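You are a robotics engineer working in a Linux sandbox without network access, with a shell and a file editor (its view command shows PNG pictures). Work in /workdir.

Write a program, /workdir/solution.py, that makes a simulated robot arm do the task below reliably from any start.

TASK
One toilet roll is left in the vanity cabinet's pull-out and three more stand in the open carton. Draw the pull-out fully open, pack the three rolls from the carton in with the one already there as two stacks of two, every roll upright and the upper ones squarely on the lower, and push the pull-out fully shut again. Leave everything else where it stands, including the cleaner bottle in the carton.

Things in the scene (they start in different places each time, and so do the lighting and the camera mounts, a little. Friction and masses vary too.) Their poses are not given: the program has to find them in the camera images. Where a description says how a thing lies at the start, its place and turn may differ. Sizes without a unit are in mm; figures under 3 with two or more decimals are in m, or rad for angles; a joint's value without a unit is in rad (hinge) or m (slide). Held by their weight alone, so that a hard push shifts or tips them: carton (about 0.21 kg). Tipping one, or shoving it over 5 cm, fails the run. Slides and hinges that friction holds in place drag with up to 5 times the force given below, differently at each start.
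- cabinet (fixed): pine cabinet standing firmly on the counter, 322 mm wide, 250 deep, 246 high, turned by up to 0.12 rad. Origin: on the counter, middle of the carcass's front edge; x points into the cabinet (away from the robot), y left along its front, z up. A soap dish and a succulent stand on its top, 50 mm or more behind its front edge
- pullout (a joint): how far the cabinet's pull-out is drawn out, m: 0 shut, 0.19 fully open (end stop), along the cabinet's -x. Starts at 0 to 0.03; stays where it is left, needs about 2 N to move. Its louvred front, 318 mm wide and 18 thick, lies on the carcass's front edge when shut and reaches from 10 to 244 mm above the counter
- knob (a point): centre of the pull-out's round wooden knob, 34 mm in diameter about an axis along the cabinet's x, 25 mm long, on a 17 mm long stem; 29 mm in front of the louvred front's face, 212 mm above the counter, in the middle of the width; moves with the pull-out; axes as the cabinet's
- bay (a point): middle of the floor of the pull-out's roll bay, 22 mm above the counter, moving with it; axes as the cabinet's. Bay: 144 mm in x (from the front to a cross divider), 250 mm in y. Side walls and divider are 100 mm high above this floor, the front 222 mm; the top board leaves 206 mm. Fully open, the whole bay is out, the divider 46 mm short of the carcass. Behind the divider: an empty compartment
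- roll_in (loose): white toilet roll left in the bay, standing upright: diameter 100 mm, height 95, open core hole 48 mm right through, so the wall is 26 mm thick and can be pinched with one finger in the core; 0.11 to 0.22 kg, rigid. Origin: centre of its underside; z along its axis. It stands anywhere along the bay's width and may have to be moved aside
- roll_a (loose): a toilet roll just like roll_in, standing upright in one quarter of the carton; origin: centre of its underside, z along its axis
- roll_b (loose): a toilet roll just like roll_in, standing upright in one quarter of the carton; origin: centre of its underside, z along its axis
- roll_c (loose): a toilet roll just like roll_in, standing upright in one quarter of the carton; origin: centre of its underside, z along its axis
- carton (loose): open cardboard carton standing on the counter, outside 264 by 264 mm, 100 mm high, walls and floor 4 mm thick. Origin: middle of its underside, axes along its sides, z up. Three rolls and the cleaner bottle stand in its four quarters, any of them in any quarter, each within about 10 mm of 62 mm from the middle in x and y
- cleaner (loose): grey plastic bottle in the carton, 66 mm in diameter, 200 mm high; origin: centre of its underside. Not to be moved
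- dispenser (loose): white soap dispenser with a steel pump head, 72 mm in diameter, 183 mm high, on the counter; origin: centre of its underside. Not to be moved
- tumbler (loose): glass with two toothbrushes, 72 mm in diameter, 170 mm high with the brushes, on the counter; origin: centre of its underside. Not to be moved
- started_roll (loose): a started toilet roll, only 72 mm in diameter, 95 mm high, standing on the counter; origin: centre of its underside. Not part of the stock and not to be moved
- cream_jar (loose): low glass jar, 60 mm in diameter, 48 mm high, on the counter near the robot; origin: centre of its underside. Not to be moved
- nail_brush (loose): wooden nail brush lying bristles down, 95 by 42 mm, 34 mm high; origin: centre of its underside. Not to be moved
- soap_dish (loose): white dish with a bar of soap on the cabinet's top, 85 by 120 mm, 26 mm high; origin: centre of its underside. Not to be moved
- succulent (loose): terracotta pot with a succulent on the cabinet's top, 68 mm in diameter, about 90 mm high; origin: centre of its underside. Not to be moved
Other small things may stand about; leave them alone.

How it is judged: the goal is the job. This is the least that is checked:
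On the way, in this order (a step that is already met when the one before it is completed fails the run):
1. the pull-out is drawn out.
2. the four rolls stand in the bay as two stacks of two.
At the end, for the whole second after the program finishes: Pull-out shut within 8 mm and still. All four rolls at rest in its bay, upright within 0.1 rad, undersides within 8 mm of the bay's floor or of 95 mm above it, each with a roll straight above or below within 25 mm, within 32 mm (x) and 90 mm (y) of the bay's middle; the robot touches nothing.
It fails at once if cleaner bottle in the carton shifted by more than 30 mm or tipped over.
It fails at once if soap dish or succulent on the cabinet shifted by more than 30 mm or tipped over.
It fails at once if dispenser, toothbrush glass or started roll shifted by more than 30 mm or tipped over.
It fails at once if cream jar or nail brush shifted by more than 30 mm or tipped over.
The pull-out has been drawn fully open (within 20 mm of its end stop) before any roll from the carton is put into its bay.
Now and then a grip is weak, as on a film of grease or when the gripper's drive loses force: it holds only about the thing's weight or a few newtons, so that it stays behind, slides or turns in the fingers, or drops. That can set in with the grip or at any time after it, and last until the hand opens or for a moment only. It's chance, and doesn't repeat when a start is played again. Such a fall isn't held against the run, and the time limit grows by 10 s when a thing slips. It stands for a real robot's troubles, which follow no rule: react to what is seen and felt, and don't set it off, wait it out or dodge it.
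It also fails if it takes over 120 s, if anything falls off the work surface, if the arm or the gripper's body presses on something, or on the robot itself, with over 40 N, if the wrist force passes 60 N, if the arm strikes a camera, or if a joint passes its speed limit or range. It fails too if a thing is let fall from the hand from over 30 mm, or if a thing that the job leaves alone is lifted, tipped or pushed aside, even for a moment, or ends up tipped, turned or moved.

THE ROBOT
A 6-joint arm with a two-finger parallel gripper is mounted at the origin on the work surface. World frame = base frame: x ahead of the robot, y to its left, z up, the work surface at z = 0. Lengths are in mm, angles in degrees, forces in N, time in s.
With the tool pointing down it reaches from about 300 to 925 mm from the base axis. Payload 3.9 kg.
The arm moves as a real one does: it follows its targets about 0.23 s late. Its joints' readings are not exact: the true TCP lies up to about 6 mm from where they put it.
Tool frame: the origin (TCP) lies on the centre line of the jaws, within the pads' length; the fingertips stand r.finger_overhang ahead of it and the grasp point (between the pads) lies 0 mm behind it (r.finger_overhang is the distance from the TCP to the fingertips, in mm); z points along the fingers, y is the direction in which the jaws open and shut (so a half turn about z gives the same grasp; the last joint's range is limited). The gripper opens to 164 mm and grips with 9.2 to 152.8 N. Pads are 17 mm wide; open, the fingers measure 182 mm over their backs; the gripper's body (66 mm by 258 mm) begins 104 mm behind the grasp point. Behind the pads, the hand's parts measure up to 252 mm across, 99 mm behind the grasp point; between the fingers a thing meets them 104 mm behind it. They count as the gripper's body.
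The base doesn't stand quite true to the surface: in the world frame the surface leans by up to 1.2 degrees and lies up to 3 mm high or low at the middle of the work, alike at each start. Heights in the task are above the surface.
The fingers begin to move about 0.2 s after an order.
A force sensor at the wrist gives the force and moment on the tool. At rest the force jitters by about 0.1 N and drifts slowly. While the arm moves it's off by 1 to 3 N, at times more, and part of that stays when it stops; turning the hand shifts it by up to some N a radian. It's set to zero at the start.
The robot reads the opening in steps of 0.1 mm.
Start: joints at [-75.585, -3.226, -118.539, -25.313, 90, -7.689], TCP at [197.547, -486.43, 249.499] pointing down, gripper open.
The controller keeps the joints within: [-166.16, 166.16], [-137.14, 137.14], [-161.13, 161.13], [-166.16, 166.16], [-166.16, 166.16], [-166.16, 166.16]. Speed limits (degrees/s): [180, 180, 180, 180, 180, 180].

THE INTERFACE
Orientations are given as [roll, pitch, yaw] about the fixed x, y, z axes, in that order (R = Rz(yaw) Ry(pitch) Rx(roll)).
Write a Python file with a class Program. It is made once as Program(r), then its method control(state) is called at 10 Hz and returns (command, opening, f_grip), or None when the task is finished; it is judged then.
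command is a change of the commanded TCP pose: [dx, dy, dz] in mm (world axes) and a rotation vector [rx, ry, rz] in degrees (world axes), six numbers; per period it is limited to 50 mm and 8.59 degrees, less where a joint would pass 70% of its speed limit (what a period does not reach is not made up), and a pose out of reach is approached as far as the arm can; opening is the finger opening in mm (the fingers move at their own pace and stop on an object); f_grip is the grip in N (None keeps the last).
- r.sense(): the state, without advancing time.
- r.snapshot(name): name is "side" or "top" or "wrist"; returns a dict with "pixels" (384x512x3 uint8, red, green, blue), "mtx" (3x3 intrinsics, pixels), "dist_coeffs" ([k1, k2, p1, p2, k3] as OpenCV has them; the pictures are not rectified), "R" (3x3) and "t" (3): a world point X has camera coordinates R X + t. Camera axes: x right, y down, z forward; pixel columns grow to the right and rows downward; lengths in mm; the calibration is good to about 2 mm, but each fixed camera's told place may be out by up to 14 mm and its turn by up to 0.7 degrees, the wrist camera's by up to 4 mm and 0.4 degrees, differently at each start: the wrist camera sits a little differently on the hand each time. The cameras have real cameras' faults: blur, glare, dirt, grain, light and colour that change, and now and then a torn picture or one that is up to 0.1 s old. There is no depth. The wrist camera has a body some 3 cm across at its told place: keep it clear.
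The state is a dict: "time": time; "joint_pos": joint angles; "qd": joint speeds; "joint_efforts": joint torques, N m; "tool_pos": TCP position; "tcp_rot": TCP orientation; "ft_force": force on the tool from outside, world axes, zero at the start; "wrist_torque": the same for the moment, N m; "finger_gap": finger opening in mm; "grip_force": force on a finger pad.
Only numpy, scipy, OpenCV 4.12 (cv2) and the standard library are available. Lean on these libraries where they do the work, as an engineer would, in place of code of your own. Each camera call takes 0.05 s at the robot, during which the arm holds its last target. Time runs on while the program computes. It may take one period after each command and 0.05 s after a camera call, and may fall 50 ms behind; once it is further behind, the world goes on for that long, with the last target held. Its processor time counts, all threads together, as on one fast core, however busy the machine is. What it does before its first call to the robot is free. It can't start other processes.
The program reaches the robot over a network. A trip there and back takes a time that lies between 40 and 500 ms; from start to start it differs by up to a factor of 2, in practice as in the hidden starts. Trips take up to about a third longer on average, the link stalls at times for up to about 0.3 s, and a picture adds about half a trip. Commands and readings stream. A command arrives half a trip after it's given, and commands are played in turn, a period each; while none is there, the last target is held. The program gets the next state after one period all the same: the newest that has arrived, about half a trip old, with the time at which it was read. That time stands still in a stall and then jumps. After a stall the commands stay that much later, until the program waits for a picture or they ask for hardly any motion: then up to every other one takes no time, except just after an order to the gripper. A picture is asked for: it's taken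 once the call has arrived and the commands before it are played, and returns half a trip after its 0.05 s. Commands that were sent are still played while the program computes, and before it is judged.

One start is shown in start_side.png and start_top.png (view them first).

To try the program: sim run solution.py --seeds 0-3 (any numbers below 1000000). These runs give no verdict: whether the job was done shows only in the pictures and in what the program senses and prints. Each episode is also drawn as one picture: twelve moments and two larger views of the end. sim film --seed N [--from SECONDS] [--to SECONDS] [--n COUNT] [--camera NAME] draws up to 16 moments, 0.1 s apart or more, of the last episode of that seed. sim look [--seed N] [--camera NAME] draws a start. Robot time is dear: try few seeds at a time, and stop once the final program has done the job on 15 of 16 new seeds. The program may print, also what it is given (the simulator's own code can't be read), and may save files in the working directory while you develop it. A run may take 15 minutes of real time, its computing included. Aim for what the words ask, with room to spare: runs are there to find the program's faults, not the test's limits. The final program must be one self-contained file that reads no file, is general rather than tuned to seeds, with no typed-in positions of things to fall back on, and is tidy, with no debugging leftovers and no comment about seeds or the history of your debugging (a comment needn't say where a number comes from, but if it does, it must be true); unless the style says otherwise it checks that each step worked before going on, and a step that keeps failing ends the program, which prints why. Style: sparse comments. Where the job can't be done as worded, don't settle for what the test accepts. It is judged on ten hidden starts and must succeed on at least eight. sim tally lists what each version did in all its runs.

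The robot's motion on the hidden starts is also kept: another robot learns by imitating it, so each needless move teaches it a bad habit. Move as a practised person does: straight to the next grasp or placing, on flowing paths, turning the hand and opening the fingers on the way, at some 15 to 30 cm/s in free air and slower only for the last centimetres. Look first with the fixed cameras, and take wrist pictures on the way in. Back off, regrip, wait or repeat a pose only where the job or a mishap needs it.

View /workdir/start_side.png

View /workdir/start_top.png

```bash
cd /workdir; ls -la; sim --help; nproc; python3 -c "import cv2,scipy,numpy;print(cv2.__version__,scipy.__version__,numpy.__version__)"; python3 -c "import matplotlib"
```

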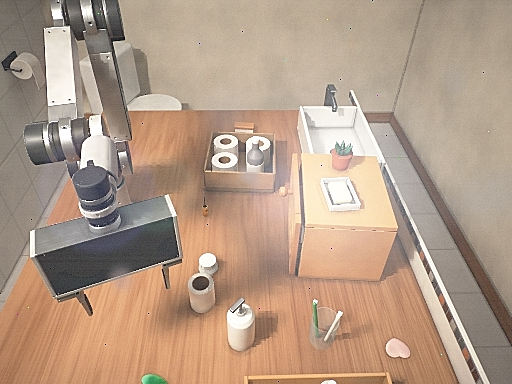

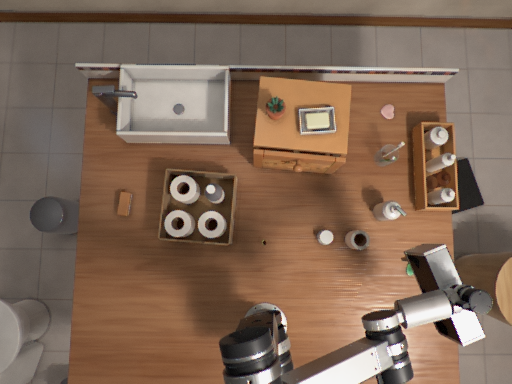

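```text
total 604
drwxr-xr-x  3 agent agent   4096 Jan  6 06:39 .
drwxr-xr-x 23 root  root    4096 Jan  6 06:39 ..
drwxr-xr-x  2 agent agent   4096 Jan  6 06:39 pics
-rw-r--r--  1 agent agent 340396 Jan  1  1970 start_side.png
-rw-r--r--  1 agent agent 261887 Jan  1  1970 start_top.png
usage: sim [-h] {run,look,film,tally} ...

positional arguments:
  {run,look,film,tally}

options:
  -h, --help            show this help message and exit
4
4.12.0 1.16.1 2.3.5
Traceback (most recent call last):
  File "<string>", line 1, in <module>
    import matplotlib
ModuleNotFoundError: No module named 'matplotlib'
```

```bash
cd /workdir; for c in run look film tally; do sim $c --help; done; ls pics; sim tally
```

```text
usage: sim run [-h] [--seeds SEEDS] [--film] program

positional arguments:
  program

options:
  -h, --help     show this help message and exit
  --seeds SEEDS
  --film
usage: sim look [-h] [--seed SEED] [--camera CAMERA]

options:
  -h, --help       show this help message and exit
  --seed SEED
  --camera CAMERA
usage: sim film [-h] [--seed SEED] [--from START] [--to STOP] [--n N]
                [--camera CAMERA]

options:
  -h, --help       show this help message and exit
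  --seed SEED
  --from START
  --to STOP
  --n N
  --camera CAMERA
usage: sim tally [-h] [program]

positional arguments:
  program

options:
  -h, --help  show this help message and exit
no runs yet
```

```bash
cd /workdir; mkdir -p d; cat > cap.py <<'E'
import pickle, time, os, numpy as np
class Program:
    def __init__(s, r):
        s.r=r
        print([a for a in dir(r) if not a.startswith('_')], r.finger_overhang)
        st=r.sense(); print(st)
        d={'st':st}
        for n in ['top','side','wrist','top','side']:
            d.setdefault(n,[]).append(r.snapshot(n)); print(n, r.sense()['time'])
        k=len([f for f in os.listdir('/workdir/d') if f.startswith('cap')])
        pickle.dump(d,open('/workdir/d/cap_%d_%d.pkl'%(time.time_ns(),os.getpid()),'wb'))
        np.set_printoptions(precision=3,suppress=True)
        for n in ['top','side','wrist']:
            c=d[n][0]; R=np.array(c['R']); print(n,np.array(c['mtx']),c['dist_coeffs'],R,-R.T@np.array(c['t']))
    def control(s, st): return None
E
sim run cap.py --seeds 0-1; ls d pics
```

```text
seed 0: ran (2.92 s)
  peaks (forces smoothed over 0.04 s; joint_speed as a share of its limit): {'wrist_N': 0.03, 'joint_speed': 0.0}
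  printed:
    ['PlanningError', 'finger_overhang', 'sense', 'snapshot'] 11.0
    {'time': 0.0, 'joint_pos': array([ -75.58596191,   -3.20859973, -118.57354233,  -25.288494  ,
             90.00027373,   -7.69283643]), 'qd': array([ 0.03477154, -0.01667417, -0.06997454, -0.03641853, -0.04537633,
           -0.00437808]), 'joint_efforts': array([-8.02350945e-02, -2.60473201e+01,  2.97100232e+01, -7.83996748e+00,
           -1.00744454e-02,  3.00608131e-03]), 'tool_pos': array([ 197.43608916, -486.04504807,  248.92163695]), 'tcp_rot': array([-1.79989495e+02,  7.57239212e-02, -6.78931187e+01]), 'ft_force': array([0., 0., 0.]), 'wrist_torque': array([-5.83304669e-05, -8.20728304e-04,  4.96467086e-04]), 'grip_force': 0.0, 'finger_gap': 164.04}
    top 0.2333
    side 0.5667
    wrist 0.8833
    top 1.2083
    side 1.525
    top [[369.616   0.    258.423]
     [  0.    369.728 193.201]
     [  0.      0.      1.   ]] [ 0.006 -0.044 -0.    -0.     0.03 ] [[-0.013 -1.    -0.016]
     [-0.99   0.015 -0.137]
     [ 0.137  0.014 -0.99 ]] [ 330.539    8.163 1464.891]
    side [[395.352   0.    253.036]
     [  0.    395.352 173.66 ]
     [  0.      0.      1.   ]] [0. 0. 0. 0. 0.] [[ 0.999 -0.039 -0.006]
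     [-0.029 -0.62  -0.784]
     [ 0.027  0.783 -0.621]] [  467.315 -1022.436   993.228]
    wrist [[314.368   0.    249.524]
     [  0.    313.496 193.508]
     [  0.      0.      1.   ]] [-0.051  0.055 -0.001  0.    -0.018] [[-0.926 -0.376 -0.   ]
     [-0.37   0.909  0.191]
     [-0.071  0.177 -0.982]] [ 200.238 -557.574  471.358]
seed 1: ran (3.01 s)
  peaks (forces smoothed over 0.04 s; joint_speed as a share of its limit): {'wrist_N': 0.03, 'joint_speed': 0.0}
  printed:
    ['PlanningError', 'finger_overhang', 'sense', 'snapshot'] 11.0
    {'time': 0.0, 'joint_pos': array([ -75.58421923,   -3.20700264, -118.57597265,  -25.29022864,
             90.00076601,   -7.68822695]), 'qd': array([-0.00764093,  0.01322366, -0.06092869, -0.01344532,  0.07264433,
            0.04913671]), 'joint_efforts': array([-7.86028576e-02, -2.60571902e+01,  2.97137485e+01, -7.83884967e+00,
           -1.75692965e-03,  7.00461519e-03]), 'tool_pos': array([ 197.45065129, -486.02802614,  248.89081811]), 'tcp_rot': array([-1.79988707e+02,  7.79310513e-02, -6.78959851e+01]), 'ft_force': array([0., 0., 0.]), 'wrist_torque': array([0.00951271, 0.00634144, 0.00358449]), 'grip_force': 0.0, 'finger_gap': 164.04}
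    top 0.2333
    side 0.5667
    wrist 0.925
    top 1.2583
    side 1.6167
    top [[369.616   0.    258.423]
     [  0.    369.728 193.201]
     [  0.      0.      1.   ]] [ 0.006 -0.044 -0.    -0.     0.03 ] [[-0.02  -0.999 -0.026]
     [-0.989  0.023 -0.145]
     [ 0.145  0.023 -0.989]] [ 303.242   21.509 1480.01 ]
    side [[395.352   0.    253.036]
     [  0.    395.352 173.66 ]
     [  0.      0.      1.   ]] [0. 0. 0. 0. 0.] [[ 0.997 -0.065 -0.032]
     [-0.066 -0.63  -0.774]
     [ 0.03   0.774 -0.633]] [  467.211 -1009.195  1008.83 ]
    wrist [[314.368   0.    249.524]
     [  0.    313.496 193.508]
     [  0.      0.      1.   ]] [-0.051  0.055 -0.001  0.    -0.018] [[-0.926 -0.376 -0.   ]
     [-0.37   0.909  0.191]
     [-0.071  0.177 -0.982]] [ 200.239 -557.574  471.353]
2 run
d:
cap_1799217627407056730_905.pkl
cap_1799217628294072458_906.pkl

pics:
```

```bash
cd /workdir; for s in 2 3 4 5 6 7; do sim look --seed $s --camera top; done; sim look --seed 2 --camera side; ls pics
```

```text
picture: /workdir/pics/look_1.png
picture: /workdir/pics/look_2.png
picture: /workdir/pics/look_3.png
picture: /workdir/pics/look_4.png
picture: /workdir/pics/look_5.png
picture: /workdir/pics/look_6.png
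picture: /workdir/pics/look_7.png
look_1.png
look_2.png
look_3.png
look_4.png
look_5.png
look_6.png
look_7.png
```

```bash
cd /workdir; python3 -c "
import cv2,numpy as np,pickle,glob
ims=[cv2.imread(f'pics/look_{i}.png') for i in range(1,7)]
print(ims[0].shape)
ims=[cv2.resize(i[30:300,60:470],None,fx=2,fy=2,interpolation=cv2.INTER_CUBIC) if i.shape[0]==384 else i for i in ims]
cv2.imwrite('m.png',np.vstack([np.hstack(ims[i:i+2]) for i in (0,2,4)]))
d=pickle.load(open(sorted(glob.glob('d/cap*'))[0],'rb'))
cv2.imwrite('w.png',cv2.resize(np.hstack([d['wrist'][0]['pixels'],d['side'][0]['pixels']])[:,:,::-1],None,fx=1.8,fy=1.8))
"
```

View /workdir/m.png

View /workdir/w.png

```text
(384, 512, 3)
```

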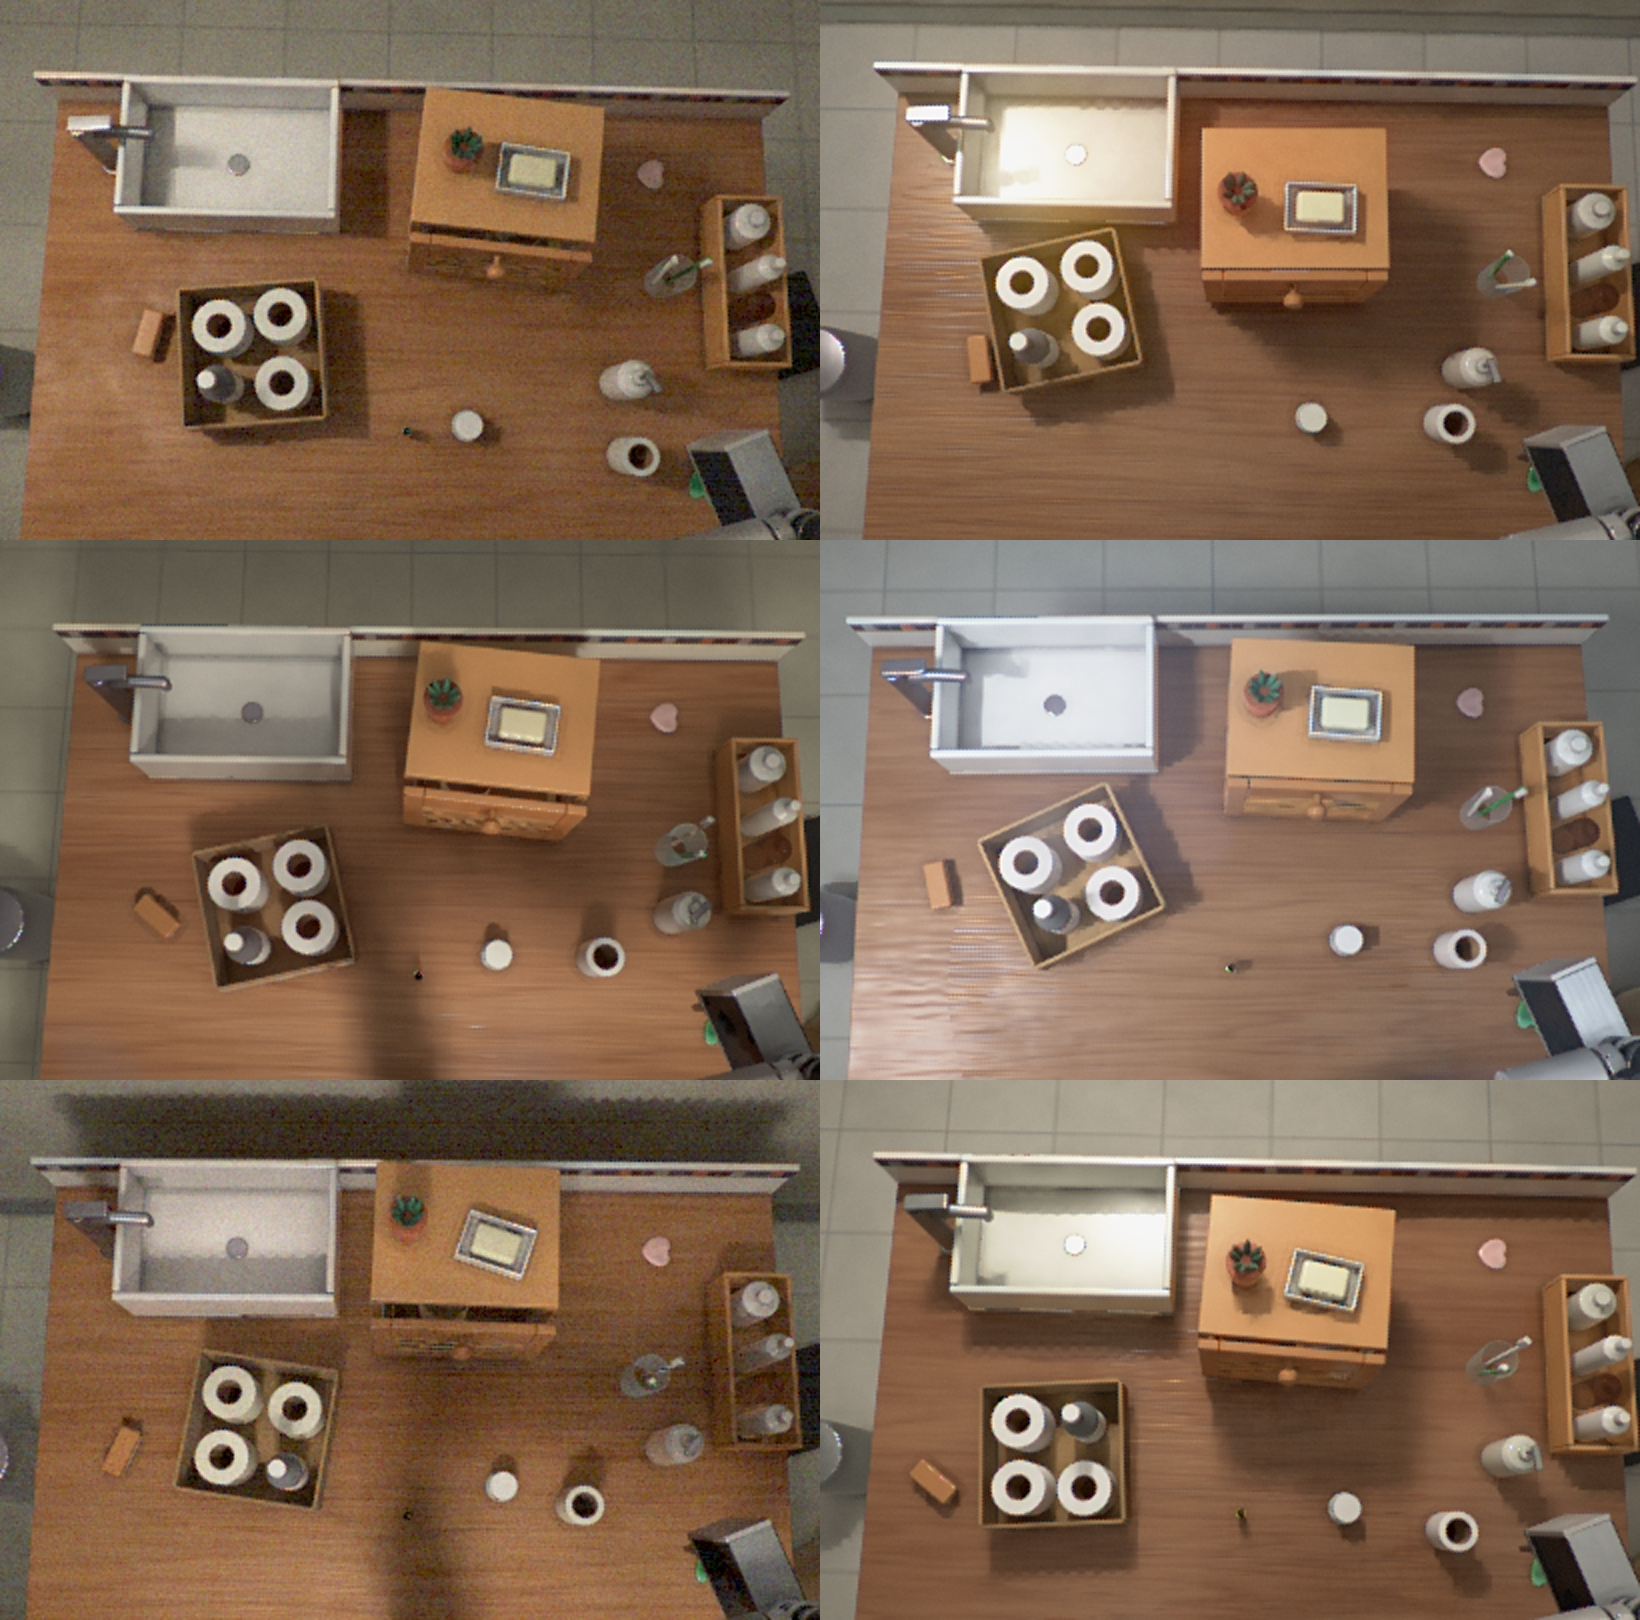

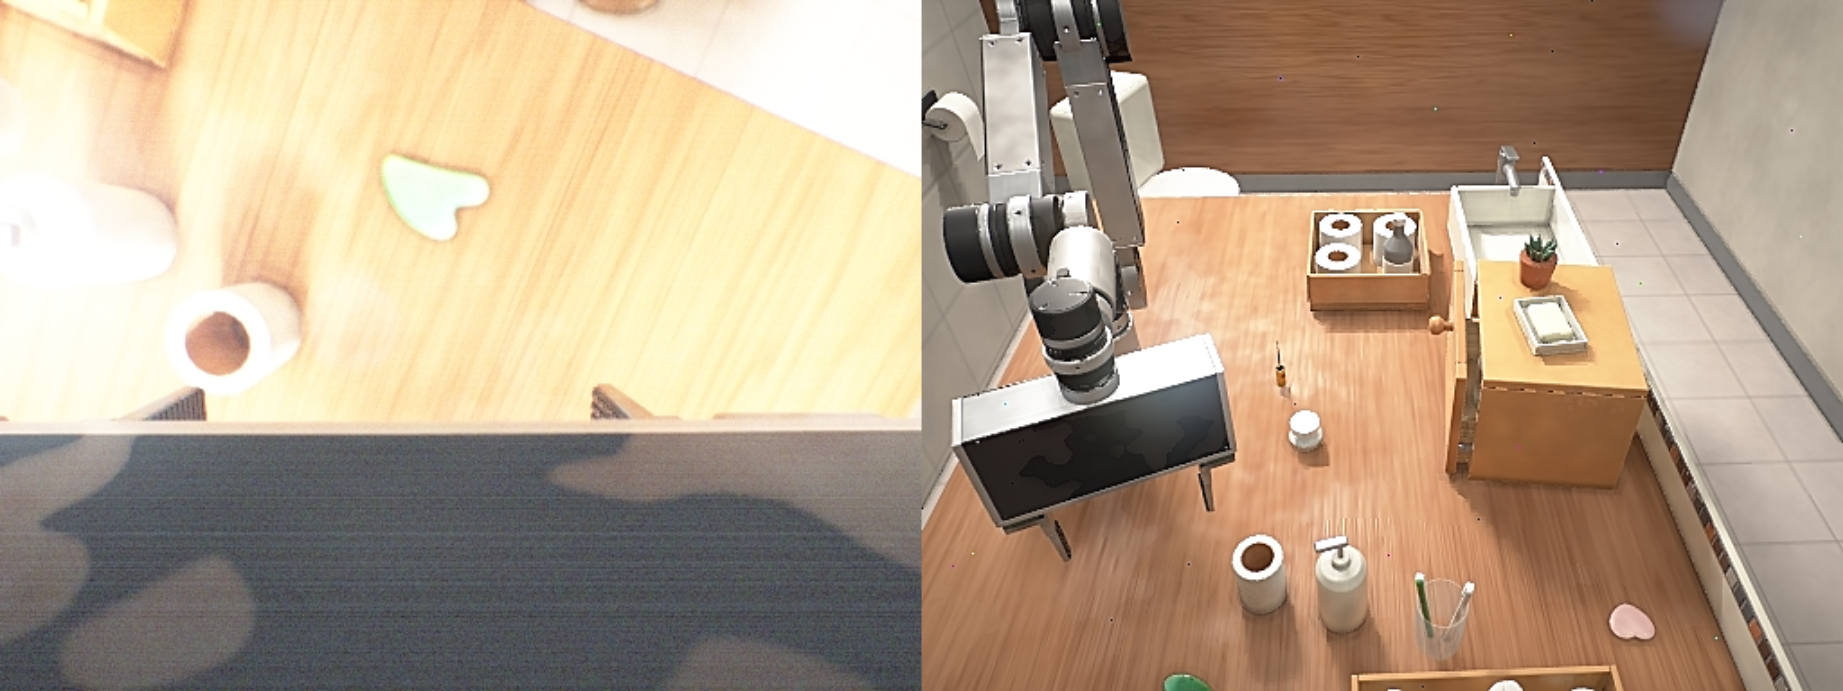

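```bash
cd /workdir; cat > cap.py <<'E'
import pickle, time, os, numpy as np
class Program:
    def __init__(s, r):
        d={'st':r.sense()}
        for n in ['top','side','wrist']:
            d.setdefault(n,[]).append(r.snapshot(n))
        f='/workdir/d/cap_%d_%d.pkl'%(time.time_ns(),os.getpid())
        pickle.dump(d,open(f,'wb')); print(f, r.sense()['time'])
    def control(s, st): return None
E
sim run cap.py --seeds 2-11 | grep -E "seed|cap_"
cat > u.py <<'E'
import cv2,numpy as np,pickle,glob
np.set_printoptions(precision=2,suppress=True,linewidth=160)
def caps(): return [pickle.load(open(f,'rb')) for f in sorted(glob.glob('/workdir/d/cap*'))]
def tile(ims,n,f='m.png',s=1):
    ims=[cv2.resize(i,None,fx=s,fy=s,interpolation=cv2.INTER_CUBIC) for i in ims]
    while len(ims)%n: ims.append(ims[0]*0)
    cv2.imwrite(f,np.vstack([np.hstack(ims[i:i+n]) for i in range(0,len(ims),n)])[:,:,::-1])
E
python3 -c "
from u import *
c=caps()
tile([d['wrist'][0]['pixels'][:270] for d in c],3,'w.png')
tile([d['side'][0]['pixels'][80:,130:460] for d in c],4,'m.png',1.3)
"
```

View /workdir/m.png

View /workdir/w.png

```text
seed 2: ran (2.21 s)
    /workdir/d/cap_1799217777961861754_1883.pkl 0.825
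seed 3: ran (2.55 s)
    /workdir/d/cap_1799217778126365165_1886.pkl 1.1333
seed 4: ran (2.23 s)
    /workdir/d/cap_1799217777823205836_1889.pkl 0.85
seed 5: ran (2.63 s)
    /workdir/d/cap_1799217778230533440_1888.pkl 1.2083
seed 6: ran (2.17 s)
    /workdir/d/cap_1799217782725897892_2517.pkl 0.7917
seed 7: ran (2.58 s)
    /workdir/d/cap_1799217783097218986_2520.pkl 1.1417
seed 8: ran (2.46 s)
    /workdir/d/cap_1799217785553520195_2523.pkl 1.05
seed 9: ran (2.45 s)
    /workdir/d/cap_1799217785162484158_2526.pkl 1.05
seed 10: ran (2.24 s)
    /workdir/d/cap_1799217788505621821_3038.pkl 0.8583
seed 11: ran (2.72 s)
    /workdir/d/cap_1799217790191771883_3100.pkl 1.275
```

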